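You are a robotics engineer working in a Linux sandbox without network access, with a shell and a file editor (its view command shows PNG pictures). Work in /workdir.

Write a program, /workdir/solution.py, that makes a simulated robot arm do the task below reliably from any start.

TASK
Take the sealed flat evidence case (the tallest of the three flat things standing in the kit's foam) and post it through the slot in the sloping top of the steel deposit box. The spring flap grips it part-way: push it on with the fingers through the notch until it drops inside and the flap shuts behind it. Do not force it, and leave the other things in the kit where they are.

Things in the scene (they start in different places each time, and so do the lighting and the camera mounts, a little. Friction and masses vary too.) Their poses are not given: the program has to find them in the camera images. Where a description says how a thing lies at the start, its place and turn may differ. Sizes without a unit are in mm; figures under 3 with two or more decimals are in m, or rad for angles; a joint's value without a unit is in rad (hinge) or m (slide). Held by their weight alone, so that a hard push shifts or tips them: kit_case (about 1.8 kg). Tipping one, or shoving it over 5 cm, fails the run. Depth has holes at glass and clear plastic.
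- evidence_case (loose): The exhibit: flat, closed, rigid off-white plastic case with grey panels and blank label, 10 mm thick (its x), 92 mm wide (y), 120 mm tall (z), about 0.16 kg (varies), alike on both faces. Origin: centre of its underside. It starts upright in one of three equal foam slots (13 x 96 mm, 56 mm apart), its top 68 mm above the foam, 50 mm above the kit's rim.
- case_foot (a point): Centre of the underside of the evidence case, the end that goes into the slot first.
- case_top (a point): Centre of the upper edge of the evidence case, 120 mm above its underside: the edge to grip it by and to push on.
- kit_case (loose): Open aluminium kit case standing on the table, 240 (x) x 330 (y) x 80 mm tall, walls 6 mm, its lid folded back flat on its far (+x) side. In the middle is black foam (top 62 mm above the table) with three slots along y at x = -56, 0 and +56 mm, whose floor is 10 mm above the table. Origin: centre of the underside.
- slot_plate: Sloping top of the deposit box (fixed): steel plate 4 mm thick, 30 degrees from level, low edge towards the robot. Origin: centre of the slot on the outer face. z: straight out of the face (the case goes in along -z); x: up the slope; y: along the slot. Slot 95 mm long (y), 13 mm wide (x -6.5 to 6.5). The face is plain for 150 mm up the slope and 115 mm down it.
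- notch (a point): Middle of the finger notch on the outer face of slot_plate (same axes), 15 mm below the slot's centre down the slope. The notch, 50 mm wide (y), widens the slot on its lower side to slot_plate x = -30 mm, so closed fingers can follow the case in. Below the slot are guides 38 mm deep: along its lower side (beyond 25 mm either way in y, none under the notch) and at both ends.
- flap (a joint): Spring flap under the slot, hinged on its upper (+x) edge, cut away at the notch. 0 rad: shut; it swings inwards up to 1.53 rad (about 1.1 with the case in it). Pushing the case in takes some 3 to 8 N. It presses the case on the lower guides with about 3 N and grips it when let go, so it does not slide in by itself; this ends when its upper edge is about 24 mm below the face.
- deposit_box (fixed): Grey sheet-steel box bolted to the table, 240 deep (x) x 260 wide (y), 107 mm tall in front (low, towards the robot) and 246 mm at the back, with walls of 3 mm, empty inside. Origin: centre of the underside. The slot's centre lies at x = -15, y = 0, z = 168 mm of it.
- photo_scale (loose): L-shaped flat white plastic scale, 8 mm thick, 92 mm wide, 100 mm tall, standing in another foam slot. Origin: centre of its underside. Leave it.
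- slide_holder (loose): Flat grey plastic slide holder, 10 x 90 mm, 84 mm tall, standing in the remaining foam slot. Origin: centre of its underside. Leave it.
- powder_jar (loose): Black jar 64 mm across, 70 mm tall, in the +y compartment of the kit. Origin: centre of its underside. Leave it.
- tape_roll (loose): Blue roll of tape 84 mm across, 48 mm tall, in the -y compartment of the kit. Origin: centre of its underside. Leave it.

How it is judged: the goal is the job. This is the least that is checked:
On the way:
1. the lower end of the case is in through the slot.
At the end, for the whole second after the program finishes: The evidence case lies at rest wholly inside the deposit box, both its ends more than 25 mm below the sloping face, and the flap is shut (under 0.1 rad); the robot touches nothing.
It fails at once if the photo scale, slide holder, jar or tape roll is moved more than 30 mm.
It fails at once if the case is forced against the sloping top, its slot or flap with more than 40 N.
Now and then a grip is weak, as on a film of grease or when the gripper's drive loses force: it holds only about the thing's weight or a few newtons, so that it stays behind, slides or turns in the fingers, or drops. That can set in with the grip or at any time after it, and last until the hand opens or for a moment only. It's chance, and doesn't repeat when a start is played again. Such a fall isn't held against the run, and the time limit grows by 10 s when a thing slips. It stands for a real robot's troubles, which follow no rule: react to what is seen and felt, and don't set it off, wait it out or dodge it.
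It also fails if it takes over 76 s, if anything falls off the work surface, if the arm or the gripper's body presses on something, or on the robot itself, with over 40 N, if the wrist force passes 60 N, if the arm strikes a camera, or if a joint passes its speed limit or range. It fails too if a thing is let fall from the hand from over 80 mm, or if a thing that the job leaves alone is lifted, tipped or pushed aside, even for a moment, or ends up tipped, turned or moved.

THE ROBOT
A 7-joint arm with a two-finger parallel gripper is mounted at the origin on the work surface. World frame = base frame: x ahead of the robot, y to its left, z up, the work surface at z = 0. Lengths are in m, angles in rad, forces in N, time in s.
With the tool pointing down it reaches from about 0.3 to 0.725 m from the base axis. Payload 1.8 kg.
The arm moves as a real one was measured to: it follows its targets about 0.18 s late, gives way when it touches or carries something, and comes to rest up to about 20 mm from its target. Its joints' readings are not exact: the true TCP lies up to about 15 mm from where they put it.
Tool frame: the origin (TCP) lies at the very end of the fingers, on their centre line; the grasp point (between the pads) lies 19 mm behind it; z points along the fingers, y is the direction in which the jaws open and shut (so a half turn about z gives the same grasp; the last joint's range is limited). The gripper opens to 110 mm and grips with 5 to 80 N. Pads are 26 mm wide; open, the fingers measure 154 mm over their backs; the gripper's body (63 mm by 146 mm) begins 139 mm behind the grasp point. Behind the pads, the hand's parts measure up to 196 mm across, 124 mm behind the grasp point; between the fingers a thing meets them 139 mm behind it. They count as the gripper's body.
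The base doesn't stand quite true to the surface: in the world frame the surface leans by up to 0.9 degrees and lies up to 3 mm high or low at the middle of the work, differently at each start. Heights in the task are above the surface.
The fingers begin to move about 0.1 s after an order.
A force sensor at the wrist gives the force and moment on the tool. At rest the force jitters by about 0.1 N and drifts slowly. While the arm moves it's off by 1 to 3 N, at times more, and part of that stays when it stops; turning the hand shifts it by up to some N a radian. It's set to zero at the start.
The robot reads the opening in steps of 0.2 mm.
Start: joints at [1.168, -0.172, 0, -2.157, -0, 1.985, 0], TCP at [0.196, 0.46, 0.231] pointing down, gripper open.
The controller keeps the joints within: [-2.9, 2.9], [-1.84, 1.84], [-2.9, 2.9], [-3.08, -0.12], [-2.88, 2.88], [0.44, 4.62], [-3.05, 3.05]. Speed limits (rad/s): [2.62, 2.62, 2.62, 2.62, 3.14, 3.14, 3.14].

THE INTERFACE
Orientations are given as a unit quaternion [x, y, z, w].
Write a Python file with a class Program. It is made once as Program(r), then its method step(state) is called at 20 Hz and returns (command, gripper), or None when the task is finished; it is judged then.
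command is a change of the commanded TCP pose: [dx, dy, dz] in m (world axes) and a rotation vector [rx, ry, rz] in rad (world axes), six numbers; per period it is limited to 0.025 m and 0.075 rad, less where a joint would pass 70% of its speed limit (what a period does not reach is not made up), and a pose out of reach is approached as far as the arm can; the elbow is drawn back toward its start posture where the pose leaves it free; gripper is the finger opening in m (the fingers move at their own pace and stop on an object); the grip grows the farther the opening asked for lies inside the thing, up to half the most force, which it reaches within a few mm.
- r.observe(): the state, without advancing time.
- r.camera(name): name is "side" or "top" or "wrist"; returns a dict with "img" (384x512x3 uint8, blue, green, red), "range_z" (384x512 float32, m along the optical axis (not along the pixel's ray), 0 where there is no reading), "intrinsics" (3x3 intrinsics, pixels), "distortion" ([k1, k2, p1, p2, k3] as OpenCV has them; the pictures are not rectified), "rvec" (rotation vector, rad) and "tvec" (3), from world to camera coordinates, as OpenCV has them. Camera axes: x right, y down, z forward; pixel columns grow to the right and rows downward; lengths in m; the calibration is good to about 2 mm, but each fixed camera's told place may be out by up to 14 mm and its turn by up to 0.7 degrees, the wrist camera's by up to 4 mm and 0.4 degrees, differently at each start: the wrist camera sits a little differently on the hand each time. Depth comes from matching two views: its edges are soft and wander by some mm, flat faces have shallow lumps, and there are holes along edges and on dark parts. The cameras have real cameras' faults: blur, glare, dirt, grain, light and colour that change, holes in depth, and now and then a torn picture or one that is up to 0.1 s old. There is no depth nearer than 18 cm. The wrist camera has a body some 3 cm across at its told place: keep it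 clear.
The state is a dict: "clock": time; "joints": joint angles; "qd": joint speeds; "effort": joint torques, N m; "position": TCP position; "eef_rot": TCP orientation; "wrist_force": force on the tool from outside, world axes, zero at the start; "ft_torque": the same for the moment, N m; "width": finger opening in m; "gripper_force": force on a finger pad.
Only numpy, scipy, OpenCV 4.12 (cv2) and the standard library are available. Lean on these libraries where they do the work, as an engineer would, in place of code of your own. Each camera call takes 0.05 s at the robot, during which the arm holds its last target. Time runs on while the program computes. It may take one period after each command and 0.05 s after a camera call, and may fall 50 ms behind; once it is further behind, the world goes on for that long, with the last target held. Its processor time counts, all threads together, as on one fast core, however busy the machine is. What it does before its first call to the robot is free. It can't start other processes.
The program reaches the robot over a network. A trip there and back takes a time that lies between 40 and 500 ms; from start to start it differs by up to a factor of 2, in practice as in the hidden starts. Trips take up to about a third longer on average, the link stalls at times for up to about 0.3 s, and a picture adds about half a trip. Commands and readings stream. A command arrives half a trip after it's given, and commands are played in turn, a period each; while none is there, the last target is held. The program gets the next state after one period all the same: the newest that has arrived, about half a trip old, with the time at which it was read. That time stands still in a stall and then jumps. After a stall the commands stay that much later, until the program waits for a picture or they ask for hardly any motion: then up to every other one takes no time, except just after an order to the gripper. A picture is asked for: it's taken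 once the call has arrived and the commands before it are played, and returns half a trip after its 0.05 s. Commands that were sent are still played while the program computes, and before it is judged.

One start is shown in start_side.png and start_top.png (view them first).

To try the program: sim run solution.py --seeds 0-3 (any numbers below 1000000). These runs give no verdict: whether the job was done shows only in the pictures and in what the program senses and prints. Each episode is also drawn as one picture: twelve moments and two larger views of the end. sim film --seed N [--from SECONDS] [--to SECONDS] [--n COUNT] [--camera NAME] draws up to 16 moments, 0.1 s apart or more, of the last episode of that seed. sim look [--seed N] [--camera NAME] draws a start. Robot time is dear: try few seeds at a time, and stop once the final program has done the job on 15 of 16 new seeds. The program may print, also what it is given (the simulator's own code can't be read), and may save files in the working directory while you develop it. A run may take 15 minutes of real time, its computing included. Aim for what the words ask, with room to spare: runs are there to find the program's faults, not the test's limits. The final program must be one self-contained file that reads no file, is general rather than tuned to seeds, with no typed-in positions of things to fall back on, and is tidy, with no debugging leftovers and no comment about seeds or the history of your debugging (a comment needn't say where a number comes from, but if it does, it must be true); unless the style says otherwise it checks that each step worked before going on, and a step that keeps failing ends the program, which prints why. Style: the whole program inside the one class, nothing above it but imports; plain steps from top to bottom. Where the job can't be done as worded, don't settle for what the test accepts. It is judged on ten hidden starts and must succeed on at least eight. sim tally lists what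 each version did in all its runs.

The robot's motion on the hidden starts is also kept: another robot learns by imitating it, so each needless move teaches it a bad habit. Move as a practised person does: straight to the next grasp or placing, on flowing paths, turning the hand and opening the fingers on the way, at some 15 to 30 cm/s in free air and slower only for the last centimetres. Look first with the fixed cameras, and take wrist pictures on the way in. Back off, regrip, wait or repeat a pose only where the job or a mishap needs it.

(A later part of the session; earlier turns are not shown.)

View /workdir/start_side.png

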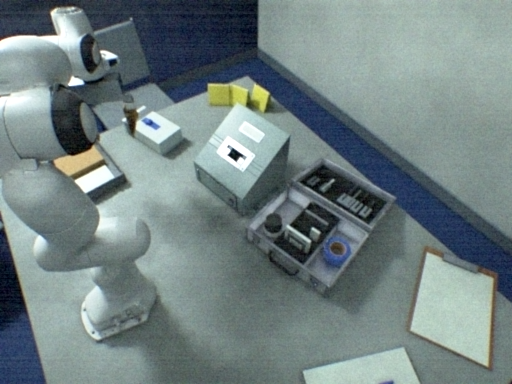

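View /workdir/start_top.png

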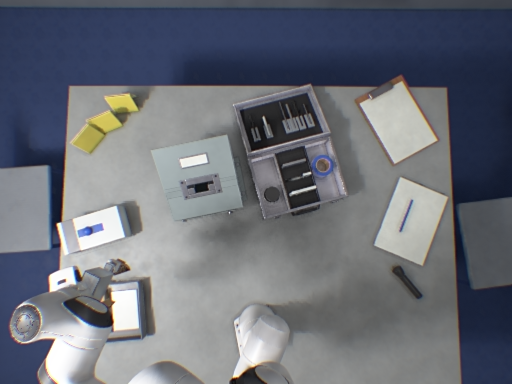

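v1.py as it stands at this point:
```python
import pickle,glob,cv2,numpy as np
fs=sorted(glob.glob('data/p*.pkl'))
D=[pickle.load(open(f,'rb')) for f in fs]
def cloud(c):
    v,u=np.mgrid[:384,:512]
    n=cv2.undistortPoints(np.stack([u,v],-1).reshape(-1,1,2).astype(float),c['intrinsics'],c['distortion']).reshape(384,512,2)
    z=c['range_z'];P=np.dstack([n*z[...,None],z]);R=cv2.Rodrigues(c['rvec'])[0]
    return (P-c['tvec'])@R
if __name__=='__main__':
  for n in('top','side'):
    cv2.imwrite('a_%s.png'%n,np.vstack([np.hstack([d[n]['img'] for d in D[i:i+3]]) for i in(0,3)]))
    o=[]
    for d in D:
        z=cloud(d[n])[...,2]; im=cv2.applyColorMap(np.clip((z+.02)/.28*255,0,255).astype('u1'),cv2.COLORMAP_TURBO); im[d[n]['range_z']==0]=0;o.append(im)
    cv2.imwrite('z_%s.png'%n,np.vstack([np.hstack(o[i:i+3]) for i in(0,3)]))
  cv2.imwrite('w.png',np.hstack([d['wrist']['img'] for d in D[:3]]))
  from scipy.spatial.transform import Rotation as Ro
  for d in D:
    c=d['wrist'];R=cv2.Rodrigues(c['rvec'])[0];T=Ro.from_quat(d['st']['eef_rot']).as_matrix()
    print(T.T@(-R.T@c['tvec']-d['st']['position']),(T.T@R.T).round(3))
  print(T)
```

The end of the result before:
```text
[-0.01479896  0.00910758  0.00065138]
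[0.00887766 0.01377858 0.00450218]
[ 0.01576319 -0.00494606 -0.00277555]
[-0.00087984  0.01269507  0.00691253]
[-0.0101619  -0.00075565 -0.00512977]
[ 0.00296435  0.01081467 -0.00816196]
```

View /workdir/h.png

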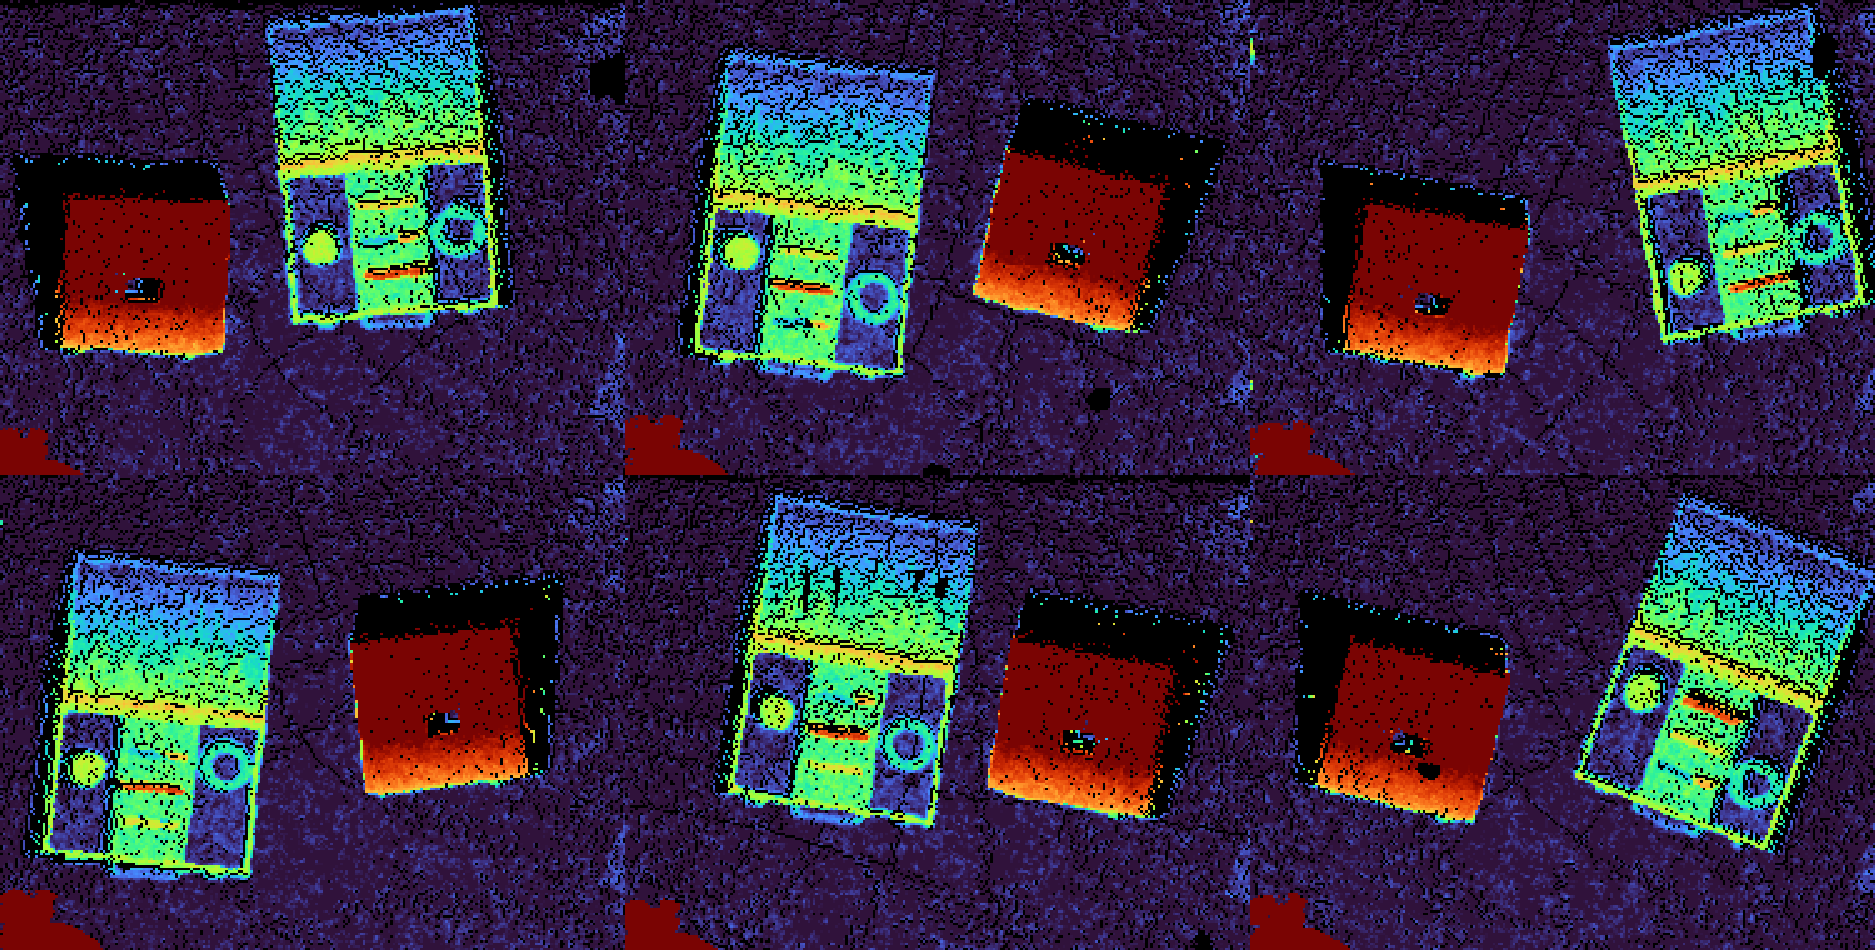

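```bash
cd /workdir; cat > base.py <<'E'
import cv2
import numpy as np
from scipy import ndimage
from scipy.spatial.transform import Rotation
import pickle,time

class Program:
    def __init__(self, r):
        self.r = r
        self.rays = {}
        self.steps = self.run()
        self.log=[];self.pics=[]
    def step(self, state):
        self.s = state
        c=next(self.steps, None)
        if c is not None: self.log.append((state,self.p.copy(),self.R.as_quat(),self.g))
        else: pickle.dump((self.log,self.pics),open('data/e_%d.pkl'%int(abs(self.pics[0][1]['tvec'][0])*1e5),'wb'))
        return c
    def cloud(self, c):
        key = c["intrinsics"][0, 0]
        if key not in self.rays:
            v, u = np.mgrid[:384, :512]
            n = cv2.undistortPoints(np.dstack([u, v]).reshape(-1, 1, 2).astype(np.float32), c["intrinsics"], c["distortion"])
            self.rays[key] = np.dstack([n.reshape(384, 512, 2), np.ones((384, 512), np.float32)])
        P = self.rays[key] * c["range_z"][..., None]
        return (P - c["tvec"]) @ cv2.Rodrigues(c["rvec"])[0], c["range_z"] > 0
    def survey(self,c):
        P, ok = self.cloud(c)
        P = P[ok & (P[..., 0] > .2) & (P[..., 0] < .96) & (abs(P[..., 1]) < .6)]
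        Q = P[(abs(P[:, 2]) < .05) & (P[:,0]<.8)][::5]
        A = np.c_[Q[:, :2], np.ones(len(Q))]
        keep = np.ones(len(Q), bool)
        for tol in (.02, .01, .007, .005):
            table = np.linalg.lstsq(A[keep], Q[keep, 2], rcond=None)[0]
            keep = abs(A @ table - Q[:, 2]) < tol
        h = P[:, 2] - P[:, :2] @ table[:2] - table[2]
        g=.005
        ij = ((P[:, :2] - (.2, -.6)) / g).astype(int)
        H = np.full((153, 241), -1, np.float32)
        np.maximum.at(H, tuple(ij.T), h)
        hole=H<-.5
        d,idx=ndimage.distance_transform_edt(hole,return_indices=True)
        H=np.where(d>1.5,0,H[tuple(idx)]).astype(np.float32)
        def box(x,y): return np.where((abs(x)<.12)&(abs(y)<.13),.1767+x*np.tan(np.pi/6),0)
        def kit(x,y):
            ins=(abs(x)<.12)&(abs(y)<.165)
            t=np.where(ins,np.where((abs(x)>.111)|(abs(y)>.156),.08,np.where(abs(y)<.065,.068,.015)),0)
            return np.where((x>.12)&(abs(y)<.165),.085,t)
        def match(H,shape,yaws):
            x,y=np.mgrid[-40:41,-40:41]*g
            best=[]
            Hp=np.pad(H,40)
            for a in yaws:
                u,v=x*np.cos(a)+y*np.sin(a),y*np.cos(a)-x*np.sin(a)
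                T=shape(u,v).astype('f4')
                T=(T-T[(abs(u)<.14)&(abs(v)<.185)].mean())*((abs(u)<.14)&(abs(v)<.185))
                S=cv2.matchTemplate(Hp,T.astype('f4'),cv2.TM_CCORR)/(T**2).sum()
                i=np.unravel_index(S.argmax(),S.shape)
                best.append((S[i],(np.array(i)+.5)*g+(.2,-.6),a))
            return max(best,key=lambda b:b[0])
        def find(H,shape):
            a=match(H,shape,np.radians(np.arange(-48,49,6)))[2]
            return match(H,shape,a+np.radians(np.arange(-4,4.1,1)))
        H=np.where(H>.28,0,H)
        sb,pb,ab=find(H,box)
        x,y=np.mgrid[:153,:241]*g+np.array([.2-pb[0],-.6-pb[1]])[:,None,None]
        u,v=x*np.cos(ab)+y*np.sin(ab),y*np.cos(ab)-x*np.sin(ab)
        H2=np.where((abs(u)<.14)&(abs(v)<.15),0,np.minimum(H,.085)).astype('f4')
        sk,pk,ak=find(H2,kit)
        Rk=Rotation.from_euler('z',ak);Rb=Rotation.from_euler('z',ab)
        L=Rk.inv().apply(np.c_[P[:,:2]-pk,h])
        hs=[np.percentile(L[(abs(L[:,0]-x)<.014)&(abs(L[:,1])<.045),2],90) for x in(-.056,0,.056)]
        x=(np.argmax(hs)-1)*.056
        print('box',sb,pb,np.degrees(ab),'kit',sk,pk,np.degrees(ak),hs)
        return np.r_[pk,0]+Rk.apply([x,0,.13]),Rk,np.r_[pb,0]+Rb.apply([-.015,0,.168]),Rb*Rotation.from_euler('y',-np.pi/6)
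    def send(self,p,R):
        c=np.r_[p-self.p,(R*self.R.inv()).as_rotvec()]
        self.p,self.R=p.copy(),R
        return c,self.g
    def move(self,p,R,T):
        p0,R0=self.p,self.R;w=(R*R0.inv()).as_rotvec();n=int(T*20)
        for i in range(1,n+1):
            t=i/n;s=t*t*(3-2*t)
            yield self.send(p0+(p-p0)*s,Rotation.from_rotvec(w*s)*R0)
    def hold(self,T):
        for i in range(int(T*20)): yield self.send(self.p,self.R)
    def pic(self,tag,n='wrist'):
        c=self.r.camera(n);self.s=self.r.observe();self.pics.append((tag,c,self.s));return c
    def run(self):
        self.p=self.s['position'].copy();self.R=Rotation.from_quat(self.s['eef_rot']);self.g=.11
        c=self.pic('top','top');self.pic('start')
        t=time.process_time();case,Rk,slot,Rs=self.survey(c);print(time.process_time()-t)
        G=Rotation.from_matrix([[0,1,0],[1,0,0],[0,0,-1]])
        self.g=.04
        up=np.array([0,0,1.]);n=Rs.apply(up)
        yield from self.move(self.p+(.05,-.03,.07),self.R,.7)
        yield from self.move(case+up*.16,Rk*G,2.5)
        yield from self.move(case+up*.05,Rk*G,.8)
        self.pic('hover0')
        yield from self.hold(1)
        self.pic('hover')
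        for d in([.002,0,0],[.002,0,0],[-.002,0,0],[-.002,0,0],[0,.002,0],[0,.002,0],[0,-.002,0],[0,-.002,0],[0,0,-.002],[0,0,-.002]):
            yield self.send(self.p+d,self.R)
            yield from self.hold(.6)
        self.pic('hover2')
        yield from self.move(case+up*.18,Rk*G,.8)
        yield from self.move(slot+n*.12,Rs*G,2.5)
        yield from self.hold(.7)
        self.pic('slot120')
        self.g=0
        yield from self.move(slot+n*.04,Rs*G,1)
        yield from self.hold(.7)
        self.pic('slot40');self.pic('side','side')
if __name__=='__main__':
    from v1 import D
    p=Program(None)
    for d in D:
        t=time.time();p.survey(d['top']);print(time.time()-t)
E
python3 base.py; sim run base.py --seeds 0-1; ls pics data
```

```text
box 0.854398 [0.5275 0.2675] -2.0000000000000004 kit 0.7063622 [ 0.5725 -0.1275] 5.000000000000001 [np.float64(0.12478748780115395), np.float64(0.0905604671828037), np.float64(0.09272110207675646)]
0.10828828811645508
box 0.82725054 [ 0.5825 -0.2175] -12.000000000000002 kit 0.6880036 [0.4925 0.2125] -7.0 [np.float64(0.08682671251841931), np.float64(0.12432932577605729), np.float64(0.08729015280488733)]
0.0787351131439209
box 0.85792476 [0.5025 0.2025] -11.000000000000002 kit 0.6710022 [ 0.5575 -0.3025] 11.000000000000002 [np.float64(0.12392764373794697), np.float64(0.08943749407454563), np.float64(0.09107494794492337)]
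0.07819199562072754
box 0.81531197 [ 0.5975 -0.2075] 6.000000000000001 kit 0.67968506 [0.4525 0.2525] -6.000000000000001 [np.float64(0.08833178972025507), np.float64(0.12730120039763582), np.float64(0.08748322191225959)]
0.07762742042541504
box 0.80123144 [ 0.5675 -0.2325] -11.000000000000002 kit 0.7120087 [0.5425 0.1525] -9.0 [np.float64(0.09011413861275282), np.float64(0.1264116282584166), np.float64(0.09286386422206745)]
0.07740998268127441
box 0.8596209 [0.5575 0.2375] -14.0 kit 0.73201954 [ 0.5275 -0.2175] -21.0 [np.float64(0.0899039945948475), np.float64(0.08993499059906292), np.float64(0.12277365238445039)]
0.08090972900390625
seed 0: ran (20.18 s, 0.1 s of it while the program computed)
  peaks (forces smoothed over 0.04 s; joint_speed as a share of its limit): {'wrist_N': 1.94, 'joint_speed': 0.24}
  printed:
    box 0.81531197 [ 0.5975 -0.2075] 6.000000000000001 kit 0.67968506 [0.4525 0.2525] -6.000000000000001 [np.float64(0.08833178972025507), np.float64(0.12730120039763582), np.float64(0.08748322191225959)]
    0.11441607999999998
seed 1: ran (20.04 s, 0.07 s of it while the program computed)
  peaks (forces smoothed over 0.04 s; joint_speed as a share of its limit): {'wrist_N': 1.92, 'joint_speed': 0.33}
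  printed:
    box 0.854398 [0.5275 0.2675] -2.0000000000000004 kit 0.7063622 [ 0.5725 -0.1275] 5.000000000000001 [np.float64(0.12478748780115395), np.float64(0.0905604671828037), np.float64(0.09272110207675646)]
    0.11931696300000005
seed 0 drawn, picture: /workdir/pics/film_8_0.png
seed 1 drawn, picture: /workdir/pics/film_8_1.png
2 run
data:
e_2204.pkl
e_5003.pkl
p0_5003.pkl
p1_909.pkl
p2_2464.pkl
p3_2204.pkl
p4_3572.pkl
p5_2786.pkl

pics:
film_8_0.png
film_8_1.png
```

```bash
cd /workdir; cat > v3.py <<'E'
from v1 import *
from scipy.spatial.transform import Rotation as Ro
np.set_printoptions(precision=2,suppress=True,linewidth=200)
rows=[]
for f in sorted(glob.glob('data/e_*')):
    log,pics=pickle.load(open(f,'rb'))
    r=[];z=[]
    for t,c,s in pics:
        if t in('hover','slot120','slot40'):
            r.append(c['img']);im=cv2.applyColorMap(np.clip((c['range_z']-.18)/.3*255,0,255).astype('u1'),cv2.COLORMAP_TURBO);im[c['range_z']==0]=0;z.append(im)
    rows+=[np.hstack(r),np.hstack(z)]
    if '2204' in f:
      for i,(s,p,q,g) in enumerate(log):
        if i%3==0: print(i,s['clock'],p*1e3,(s['position']-p)*1e3,np.degrees((Ro.from_quat(s['eef_rot'])*Ro.from_quat(q).inv()).as_rotvec()),s['wrist_force'],round(s['width'],4))
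cv2.imwrite('w.png',np.vstack(rows))
E
python3 v3.py
```

View /workdir/w.png

View /workdir/pics/film_8_0.png

```text
0 0.0 [196.65 459.33 229.36] [-0.73  0.44 -1.02] [0. 0. 0.] [0. 0. 0.] 0.1105
3 0.575 [205.83 453.82 242.22] [ -9.87   5.96 -13.86] [ 0. -0.  0.] [ 0.01 -0.01 -0.12] 0.1105
6 0.7167 [220.92 444.77 263.34] [-24.53  14.83 -34.99] [ 0.01  0.01 -0.05] [-0.79 -0.02 -0.26] 0.0781
9 0.8583 [236.01 435.71 284.47] [-34.22  23.38 -52.63] [ 0.23  0.01 -0.38] [-0.33 -0.62 -1.03] 0.0427
12 1.0167 [245.19 430.2  297.32] [-29.43  22.35 -49.37] [ 0.25  0.2  -0.51] [ 0.6   0.66 -0.96] 0.0401
15 1.175 [246.88 428.94 298.3 ] [-12.97  13.76 -25.48] [ 0.51  0.23 -0.73] [ 0.54 -0.77  0.38] 0.0399
18 1.3167 [251.7  424.8  298.11] [-6.49 11.42 -7.55] [ 0.91  0.14 -1.27] [-0.34 -0.37  0.52] 0.0399
21 1.4667 [260.09 417.6  297.77] [-11.78  16.96  -1.5 ] [ 1.12  0.05 -1.9 ] [0.01 0.12 0.28] 0.0399
24 1.625 [271.51 407.8  297.31] [-21.26  24.84  -1.28] [ 0.95  0.02 -2.33] [-0.51  0.91  0.58] 0.0399
27 1.7667 [285.44 395.85 296.75] [-27.83  31.96  -0.88] [ 0.84  0.01 -2.81] [-0.86  1.57 -0.73] 0.0399
30 1.9167 [301.32 382.22 296.11] [-30.63  36.99  -0.46] [ 0.75  0.03 -3.25] [0.49 0.3  0.39] 0.0399
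33 2.0667 [318.64 367.37 295.41] [-32.01  40.74  -0.1 ] [ 0.68  0.06 -3.62] [-0.12 -0.34 -0.47] 0.0399
36 2.2167 [336.84 351.75 294.67] [-33.24  43.15  -0.31] [ 0.56  0.09 -3.88] [-1.47 -0.43  0.16] 0.0399
39 2.3667 [355.4  335.82 293.92] [-34.2   43.79  -0.46] [ 0.45  0.15 -4.02] [-0.92  0.34 -0.55] 0.0399
42 2.5167 [373.79 320.04 293.18] [-34.43  42.99  -0.25] [ 0.4   0.19 -4.08] [-0.9  -0.09 -0.41] 0.0399
45 2.6667 [391.46 304.88 292.47] [-34.26  40.63   0.01] [ 0.39  0.25 -4.02] [-0.19  0.35 -0.41] 0.0399
48 2.825 [407.88 290.79 291.8 ] [-33.3   35.75   0.2 ] [ 0.41  0.34 -3.78] [-0.36  0.76  0.18] 0.0399
51 2.975 [422.51 278.23 291.21] [-33.31  30.66   0.34] [ 0.48  0.45 -3.52] [ 0.3  -0.04  0.05] 0.0399
54 3.1167 [434.83 267.66 290.71] [-33.62  25.37  -0.24] [ 0.51  0.62 -3.23] [ 0.29  0.09 -0.56] 0.0399
57 3.2667 [444.29 259.55 290.33] [-30.98  18.9   -1.22] [ 0.46  0.73 -2.76] [ 0.07 -0.19  0.62] 0.0399
60 3.4167 [450.36 254.34 290.09] [-24.94  12.56  -1.66] [ 0.35  0.69 -2.18] [-1.23 -0.32  0.45] 0.0399
63 3.575 [452.5 252.5 290. ] [-16.21   5.23  -2.22] [ 0.18  0.6  -1.48] [ 0.05 -0.41 -0.22] 0.0399
66 3.7167 [452.5  252.5  279.85] [-9.19 -0.47  7.37] [ 0.04  0.54 -0.97] [-0.33 -0.22 -0.24] 0.0399
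69 3.875 [452.5 252.5 255.2] [-5.05 -4.03 31.32] [-0.08  0.54 -0.76] [0.29 0.07 0.44] 0.0399
72 4.0167 [452.5  252.5  224.74] [-3.59 -4.41 58.37] [-0.28  0.55 -0.72] [-0.8   0.8   1.57] 0.0399
75 4.1667 [452.5  252.5  197.19] [ 0.21 -2.24 69.47] [-0.35  0.18 -0.64] [-0.37 -1.23  1.19] 0.0399
78 4.3167 [452.5  252.5  181.24] [ 1.99 -2.07 54.7 ] [-0.63  0.1  -0.56] [-0.1   0.32  0.31] 0.0399
81 4.6583 [452.5 252.5 180. ] [-0.17 -5.19 -1.31] [-1.36  0.69 -0.48] [ 0.   -0.42 -1.59] 0.0399
84 4.8 [452.5 252.5 180. ] [-0.37 -5.4  -3.64] [-1.41  0.74 -0.49] [-0.53  0.03 -0.11] 0.0399
87 4.95 [452.5 252.5 180. ] [ 0.06 -5.11 -3.46] [-1.34  0.68 -0.5 ] [-0.22  0.27 -0.06] 0.0399
90 5.1 [452.5 252.5 180. ] [ 0.05 -5.07 -3.44] [-1.33  0.68 -0.5 ] [-0.41  0.11 -0.18] 0.0399
93 5.25 [452.5 252.5 180. ] [ 0.04 -5.04 -3.38] [-1.32  0.68 -0.5 ] [-0.52 -0.22 -0.03] 0.0399
96 5.4 [452.5 252.5 180. ] [ 0.02 -4.99 -3.36] [-1.31  0.69 -0.5 ] [-0.49  0.25 -0.21] 0.0399
99 5.55 [452.5 252.5 180. ] [ 0.02 -4.94 -3.27] [-1.3   0.68 -0.5 ] [-0.33  0.    0.19] 0.0399
102 5.8833 [454.5 252.5 180. ] [-2.   -4.93 -3.25] [-1.28  0.69 -0.5 ] [-0.33  0.   -0.01] 0.0399
105 6.0417 [454.5 252.5 180. ] [-1.79 -4.99 -3.16] [-1.26  0.67 -0.49] [-0.22  0.11  0.01] 0.0399
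108 6.1833 [454.5 252.5 180. ] [-1.37 -5.42 -3.12] [-1.23  0.66 -0.49] [-0.33  0.16 -0.01] 0.0399
111 6.3333 [454.5 252.5 180. ] [-1.26 -5.61 -3.1 ] [-1.22  0.66 -0.5 ] [-0.14  0.12 -0.24] 0.0399
114 6.4917 [456.5 252.5 180. ] [-3.31 -5.52 -3.05] [-1.21  0.66 -0.5 ] [-0.23  0.22 -0.29] 0.0399
117 6.625 [456.5 252.5 180. ] [-3.34 -5.41 -3.04] [-1.2   0.66 -0.49] [-0.51  0.26 -0.1 ] 0.0399
120 6.7833 [456.5 252.5 180. ] [-2.82 -5.76 -2.98] [-1.16  0.63 -0.49] [-0.5   0.25 -0.19] 0.0399
123 6.9333 [456.5 252.5 180. ] [-2.51 -6.15 -2.93] [-1.15  0.63 -0.5 ] [-0.33  0.41  0.03] 0.0399
126 7.075 [454.5 252.5 180. ] [-0.53 -6.12 -2.9 ] [-1.14  0.62 -0.49] [-0.42  0.37 -0.07] 0.0399
129 7.225 [454.5 252.5 180. ] [-0.61 -5.98 -2.89] [-1.14  0.62 -0.49] [-0.44  0.48 -0.02] 0.0399
132 7.3833 [454.5 252.5 180. ] [-0.83 -5.62 -2.91] [-1.14  0.63 -0.46] [-0.26  0.16 -0.02] 0.0399
135 7.525 [454.5 252.5 180. ] [-1.04 -5.13 -2.85] [-1.14  0.62 -0.42] [-0.08  0.28 -0.18] 0.0399
138 7.6917 [454.5 252.5 180. ] [-1.08 -5.05 -2.8 ] [-1.13  0.62 -0.42] [ 0.12  0.41 -0.14] 0.0399
141 7.8333 [452.5 252.5 180. ] [ 0.94 -5.15 -2.84] [-1.14  0.62 -0.44] [-0.06  0.31 -0.06] 0.0399
144 7.9833 [452.5 252.5 180. ] [ 0.9  -5.02 -2.82] [-1.14  0.62 -0.44] [-0.1   0.07 -0.21] 0.0399
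147 8.1333 [452.5 252.5 180. ] [ 0.55 -4.42 -2.83] [-1.13  0.62 -0.38] [-0.    0.22 -0.22] 0.0399
150 8.2833 [452.5 252.5 180. ] [ 0.43 -4.19 -2.81] [-1.13  0.62 -0.36] [-0.17  0.19  0.01] 0.0399
153 8.4417 [452.5 254.5 180. ] [ 0.44 -6.26 -2.84] [-1.13  0.62 -0.38] [-0.37  0.19  0.08] 0.0399
156 8.575 [452.5 254.5 180. ] [ 0.51 -6.31 -2.78] [-1.13  0.62 -0.4 ] [-0.07 -0.01 -0.03] 0.0399
159 8.7333 [452.5 254.5 180. ] [-0.05 -5.3  -2.79] [-1.1   0.63 -0.31] [0.2 0.2 0.2] 0.0399
162 8.8917 [452.5 254.5 180. ] [-0.45 -4.53 -2.77] [-1.1   0.63 -0.24] [-0.31  0.16  0.04] 0.0399
165 9.0333 [452.5 256.5 180. ] [-0.45 -6.61 -2.81] [-1.1   0.63 -0.25] [-0.21 -0.05  0.24] 0.0399
168 9.1833 [452.5 256.5 180. ] [-0.32 -6.77 -2.75] [-1.1   0.63 -0.27] [-0.36  0.01  0.09] 0.0399
171 9.3333 [452.5 256.5 180. ] [-0.65 -6.22 -2.76] [-1.08  0.64 -0.24] [ 0.03  0.09 -0.05] 0.0399
174 9.45 [452.5 256.5 180. ] [-1.12 -5.36 -2.76] [-1.07  0.65 -0.15] [-0.31  0.14 -0.02] 0.0399
177 9.6333 [452.5 256.5 180. ] [-1.33 -4.99 -2.77] [-1.07  0.65 -0.11] [-0.05 -0.01 -0.22] 0.0399
180 9.7833 [452.5 254.5 180. ] [-1.2  -3.21 -2.74] [-1.07  0.64 -0.14] [-0.22 -0.25 -0.22] 0.0399
183 9.9333 [452.5 254.5 180. ] [-1.14 -3.38 -2.77] [-1.08  0.65 -0.16] [-0.51  0.1  -0.11] 0.0399
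186 10.0917 [452.5 254.5 180. ] [-0.55 -4.37 -2.77] [-1.07  0.64 -0.29] [-0.17  0.09  0.12] 0.0399
189 10.225 [452.5 254.5 180. ] [-0.28 -4.86 -2.75] [-1.08  0.64 -0.35] [-0.31  0.23  0.07] 0.0399
192 10.3833 [452.5 252.5 180. ] [-0.33 -2.8  -2.74] [-1.08  0.64 -0.34] [-0.28  0.07  0.04] 0.0399
195 10.5333 [452.5 252.5 180. ] [-0.41 -2.65 -2.74] [-1.09  0.64 -0.32] [-0.09  0.23  0.  ] 0.0399
198 10.6833 [452.5 252.5 180. ] [-0.05 -3.31 -2.75] [-1.09  0.64 -0.41] [0.16 0.08 0.42] 0.0399
201 10.8417 [452.5 252.5 180. ] [ 0.47 -4.24 -2.76] [-1.09  0.64 -0.48] [-0.24  0.03  0.04] 0.0399
204 10.9833 [452.5 252.5 178. ] [ 0.53 -4.34 -0.76] [-1.09  0.64 -0.5 ] [-0.13  0.24  0.12] 0.0399
207 11.1333 [452.5 252.5 178. ] [ 0.42 -4.15 -0.76] [-1.1   0.63 -0.47] [-0.33 -0.06 -0.01] 0.0399
210 11.2833 [452.5 252.5 178. ] [ 0.39 -4.1  -0.74] [-1.1   0.63 -0.46] [-0.38  0.08 -0.1 ] 0.0399
213 11.4333 [452.5 252.5 178. ] [ 0.43 -4.16 -0.74] [-1.1   0.63 -0.47] [-0.39  0.35 -0.1 ] 0.0399
216 11.5833 [452.5 252.5 178. ] [ 0.46 -4.17 -0.73] [-1.1   0.62 -0.47] [-0.4   0.14 -0.12] 0.0399
219 11.7167 [452.5 252.5 176. ] [ 0.43 -4.19  1.27] [-1.11  0.63 -0.47] [-0.52  0.22 -0.05] 0.0399
222 11.8833 [452.5 252.5 176. ] [ 0.42 -4.18  1.24] [-1.11  0.63 -0.47] [-0.48  0.18 -0.05] 0.0399
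225 12.0333 [452.5 252.5 176. ] [ 0.36 -4.23  1.03] [-1.11  0.63 -0.48] [-0.32 -0.06 -0.3 ] 0.0399
228 12.175 [452.5 252.5 176. ] [ 0.24 -4.28  0.86] [-1.11  0.64 -0.48] [-0.27  0.04 -0.2 ] 0.0399
231 12.5167 [452.5  252.5  181.76] [ 0.22 -4.28 -4.92] [-1.11  0.64 -0.49] [-0.19  0.2  -0.26] 0.0399
234 12.6667 [452.5  252.5  207.08] [  0.24  -4.3  -30.22] [-1.11  0.64 -0.49] [-0.44  0.13 -0.09] 0.0399
237 12.8167 [452.5 252.5 243. ] [  0.6   -4.05 -65.38] [-1.07  0.56 -0.48] [-0.72 -0.18 -1.42] 0.0399
240 12.9667 [452.5  252.5  278.92] [  4.12  -2.07 -89.1 ] [-0.76  0.04 -0.49] [ 0.54 -0.15 -0.75] 0.0399
243 13.1167 [452.5  252.5  304.24] [  5.08  -1.72 -82.52] [-0.74 -0.   -0.54] [-1.13  1.11 -0.3 ] 0.0399
246 13.2667 [452.58 251.95 309.95] [  5.25  -1.1  -46.76] [-0.53 -0.31 -0.61] [-1.3   1.5   0.33] 0.0399
249 13.4167 [453.78 244.   309.31] [  3.6    6.84 -12.6 ] [-0.22 -0.27 -0.84] [0.23 0.92 1.98] 0.0399
252 13.575 [456.25 227.56 307.97] [ 2.11 23.48  1.96] [ 0.02  0.41 -1.2 ] [-0.34  0.17  0.93] 0.0399
255 13.725 [459.82 203.84 306.04] [-0.02 43.29  3.09] [-0.03  2.02 -1.56] [-1.05  0.99  0.01] 0.0399
258 13.8667 [464.3  174.07 303.62] [-2.94 62.05  2.86] [-0.19  4.24 -1.96] [-0.97  1.15  0.1 ] 0.0399
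261 14.0167 [469.52 139.44 300.8 ] [-4.51 75.4   3.2 ] [-0.21  6.   -2.35] [-1.19  0.89  0.44] 0.0399
264 14.1667 [475.27 101.17 297.68] [-3.79 83.63  4.76] [-0.18  6.8  -2.68] [-0.24  1.62  1.15] 0.0399
267 14.3083 [481.4   60.48 294.37] [-4.23 90.59  6.55] [-0.12  7.41 -2.98] [-0.5   1.47  0.78] 0.0399
270 14.4583 [487.71  18.58 290.96] [-4.96 92.95  7.52] [-0.02  7.7  -3.14] [-0.25  0.15 -0.32] 0.0399
273 14.6167 [494.01 -23.32 287.55] [-5.6  90.41  7.33] [ 0.11  7.68 -3.14] [-0.65 -0.42 -0.13] 0.0399
276 14.7667 [500.14 -64.01 284.24] [-6.62 87.8   6.69] [ 0.26  7.62 -3.1 ] [-0.27  0.95  2.01] 0.0399
279 14.9167 [ 505.9  -102.28  281.12] [-7.63 83.2   5.79] [ 0.44  7.34 -2.95] [-0.75 -1.2  -1.2 ] 0.0399
282 15.0667 [ 511.11 -136.91  278.31] [-8.48 76.45  4.69] [ 0.57  6.87 -2.71] [-0.77  0.67  1.18] 0.0399
285 15.2083 [ 515.59 -166.68  275.88] [-9.27 68.01  3.57] [ 0.28  6.38 -2.46] [-0.96 -0.53  0.28] 0.0399
288 15.3583 [ 519.16 -190.4   273.95] [-10.32  55.47   2.49] [-0.05  5.6  -2.05] [ 0.29 -1.25 -0.99] 0.0399
291 15.5167 [ 521.63 -206.84  272.62] [-10.93  42.23   2.57] [ 0.24  4.37 -1.4 ] [-1.49 -0.6   0.32] 0.0399
294 15.675 [ 522.83 -214.79  271.97] [-10.21  27.15   0.68] [ 0.54  3.02 -0.8 ] [ 0.81 -0.62 -0.22] 0.0399
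297 15.8167 [ 522.91 -215.34  271.92] [-9.25 13.73 -2.93] [ 0.71  1.98 -0.32] [-0.29 -0.48 -0.1 ] 0.0399
300 15.9667 [ 522.91 -215.34  271.92] [-8.6   5.94 -5.49] [ 0.78  1.47 -0.07] [-0.32  0.21 -0.5 ] 0.0399
303 16.1083 [ 522.91 -215.34  271.92] [-7.82  3.84 -6.17] [0.89 1.36 0.  ] [-0.4  -0.02 -0.07] 0.0399
306 16.2667 [ 522.91 -215.34  271.92] [-7.06  4.15 -5.64] [0.93 1.29 0.03] [-0.31 -0.16  0.16] 0.0399
309 16.4 [ 522.91 -215.34  271.92] [-6.68  4.69 -5.2 ] [0.92 1.24 0.04] [-0.89 -0.02  0.09] 0.0399
312 16.8333 [ 525.33 -215.09  267.71] [-9.03  3.92 -1.24] [0.82 1.25 0.  ] [-0.43  0.36 -0.2 ] 0.0399
315 16.9833 [ 531.5  -214.44  256.96] [-15.11   3.33   9.28] [ 0.85  1.27 -0.01] [-0.14  0.06  0.2 ] 0.0284
318 17.125 [ 539.83 -213.56  242.46] [-21.88   3.35  22.76] [1.04 1.11 0.08] [-0.89  0.34  1.37] 0.0017
321 17.2833 [ 548.69 -212.63  227.03] [-24.65   3.14  32.18] [1.16 0.81 0.14] [-0.79  0.34  0.67] 0.0004
324 17.4333 [ 556.48 -211.81  213.47] [-24.61   1.98  33.19] [1.13 0.77 0.1 ] [-0.88 -0.19 -0.77] 0.0004
327 17.5833 [ 561.58 -211.28  204.58] [-21.79   0.84  25.21] [1.03 0.93 0.  ] [-0.09  0.45 -0.62] 0.0004
330 17.7333 [ 562.69 -211.16  202.64] [-16.     1.67  10.13] [ 0.97  1.17 -0.02] [-0.9   0.47 -0.45] 0.0004
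333 17.8833 [ 562.69 -211.16  202.64] [-11.72   2.85  -2.87] [ 0.87  1.48 -0.01] [ 0.18  0.61 -0.82] 0.0004
336 18.0333 [ 562.69 -211.16  202.64] [-8.84  4.29 -7.95] [0.84 1.68 0.04] [-0.24  0.09 -0.18] 0.0004
339 18.1833 [ 562.69 -211.16  202.64] [-6.89  5.09 -6.81] [0.84 1.53 0.06] [-0.55 -0.12 -0.49] 0.0004
342 18.3333 [ 562.69 -211.16  202.64] [-6.36  4.23 -5.24] [0.78 1.34 0.  ] [-0.11 -0.35  0.13] 0.0004
```

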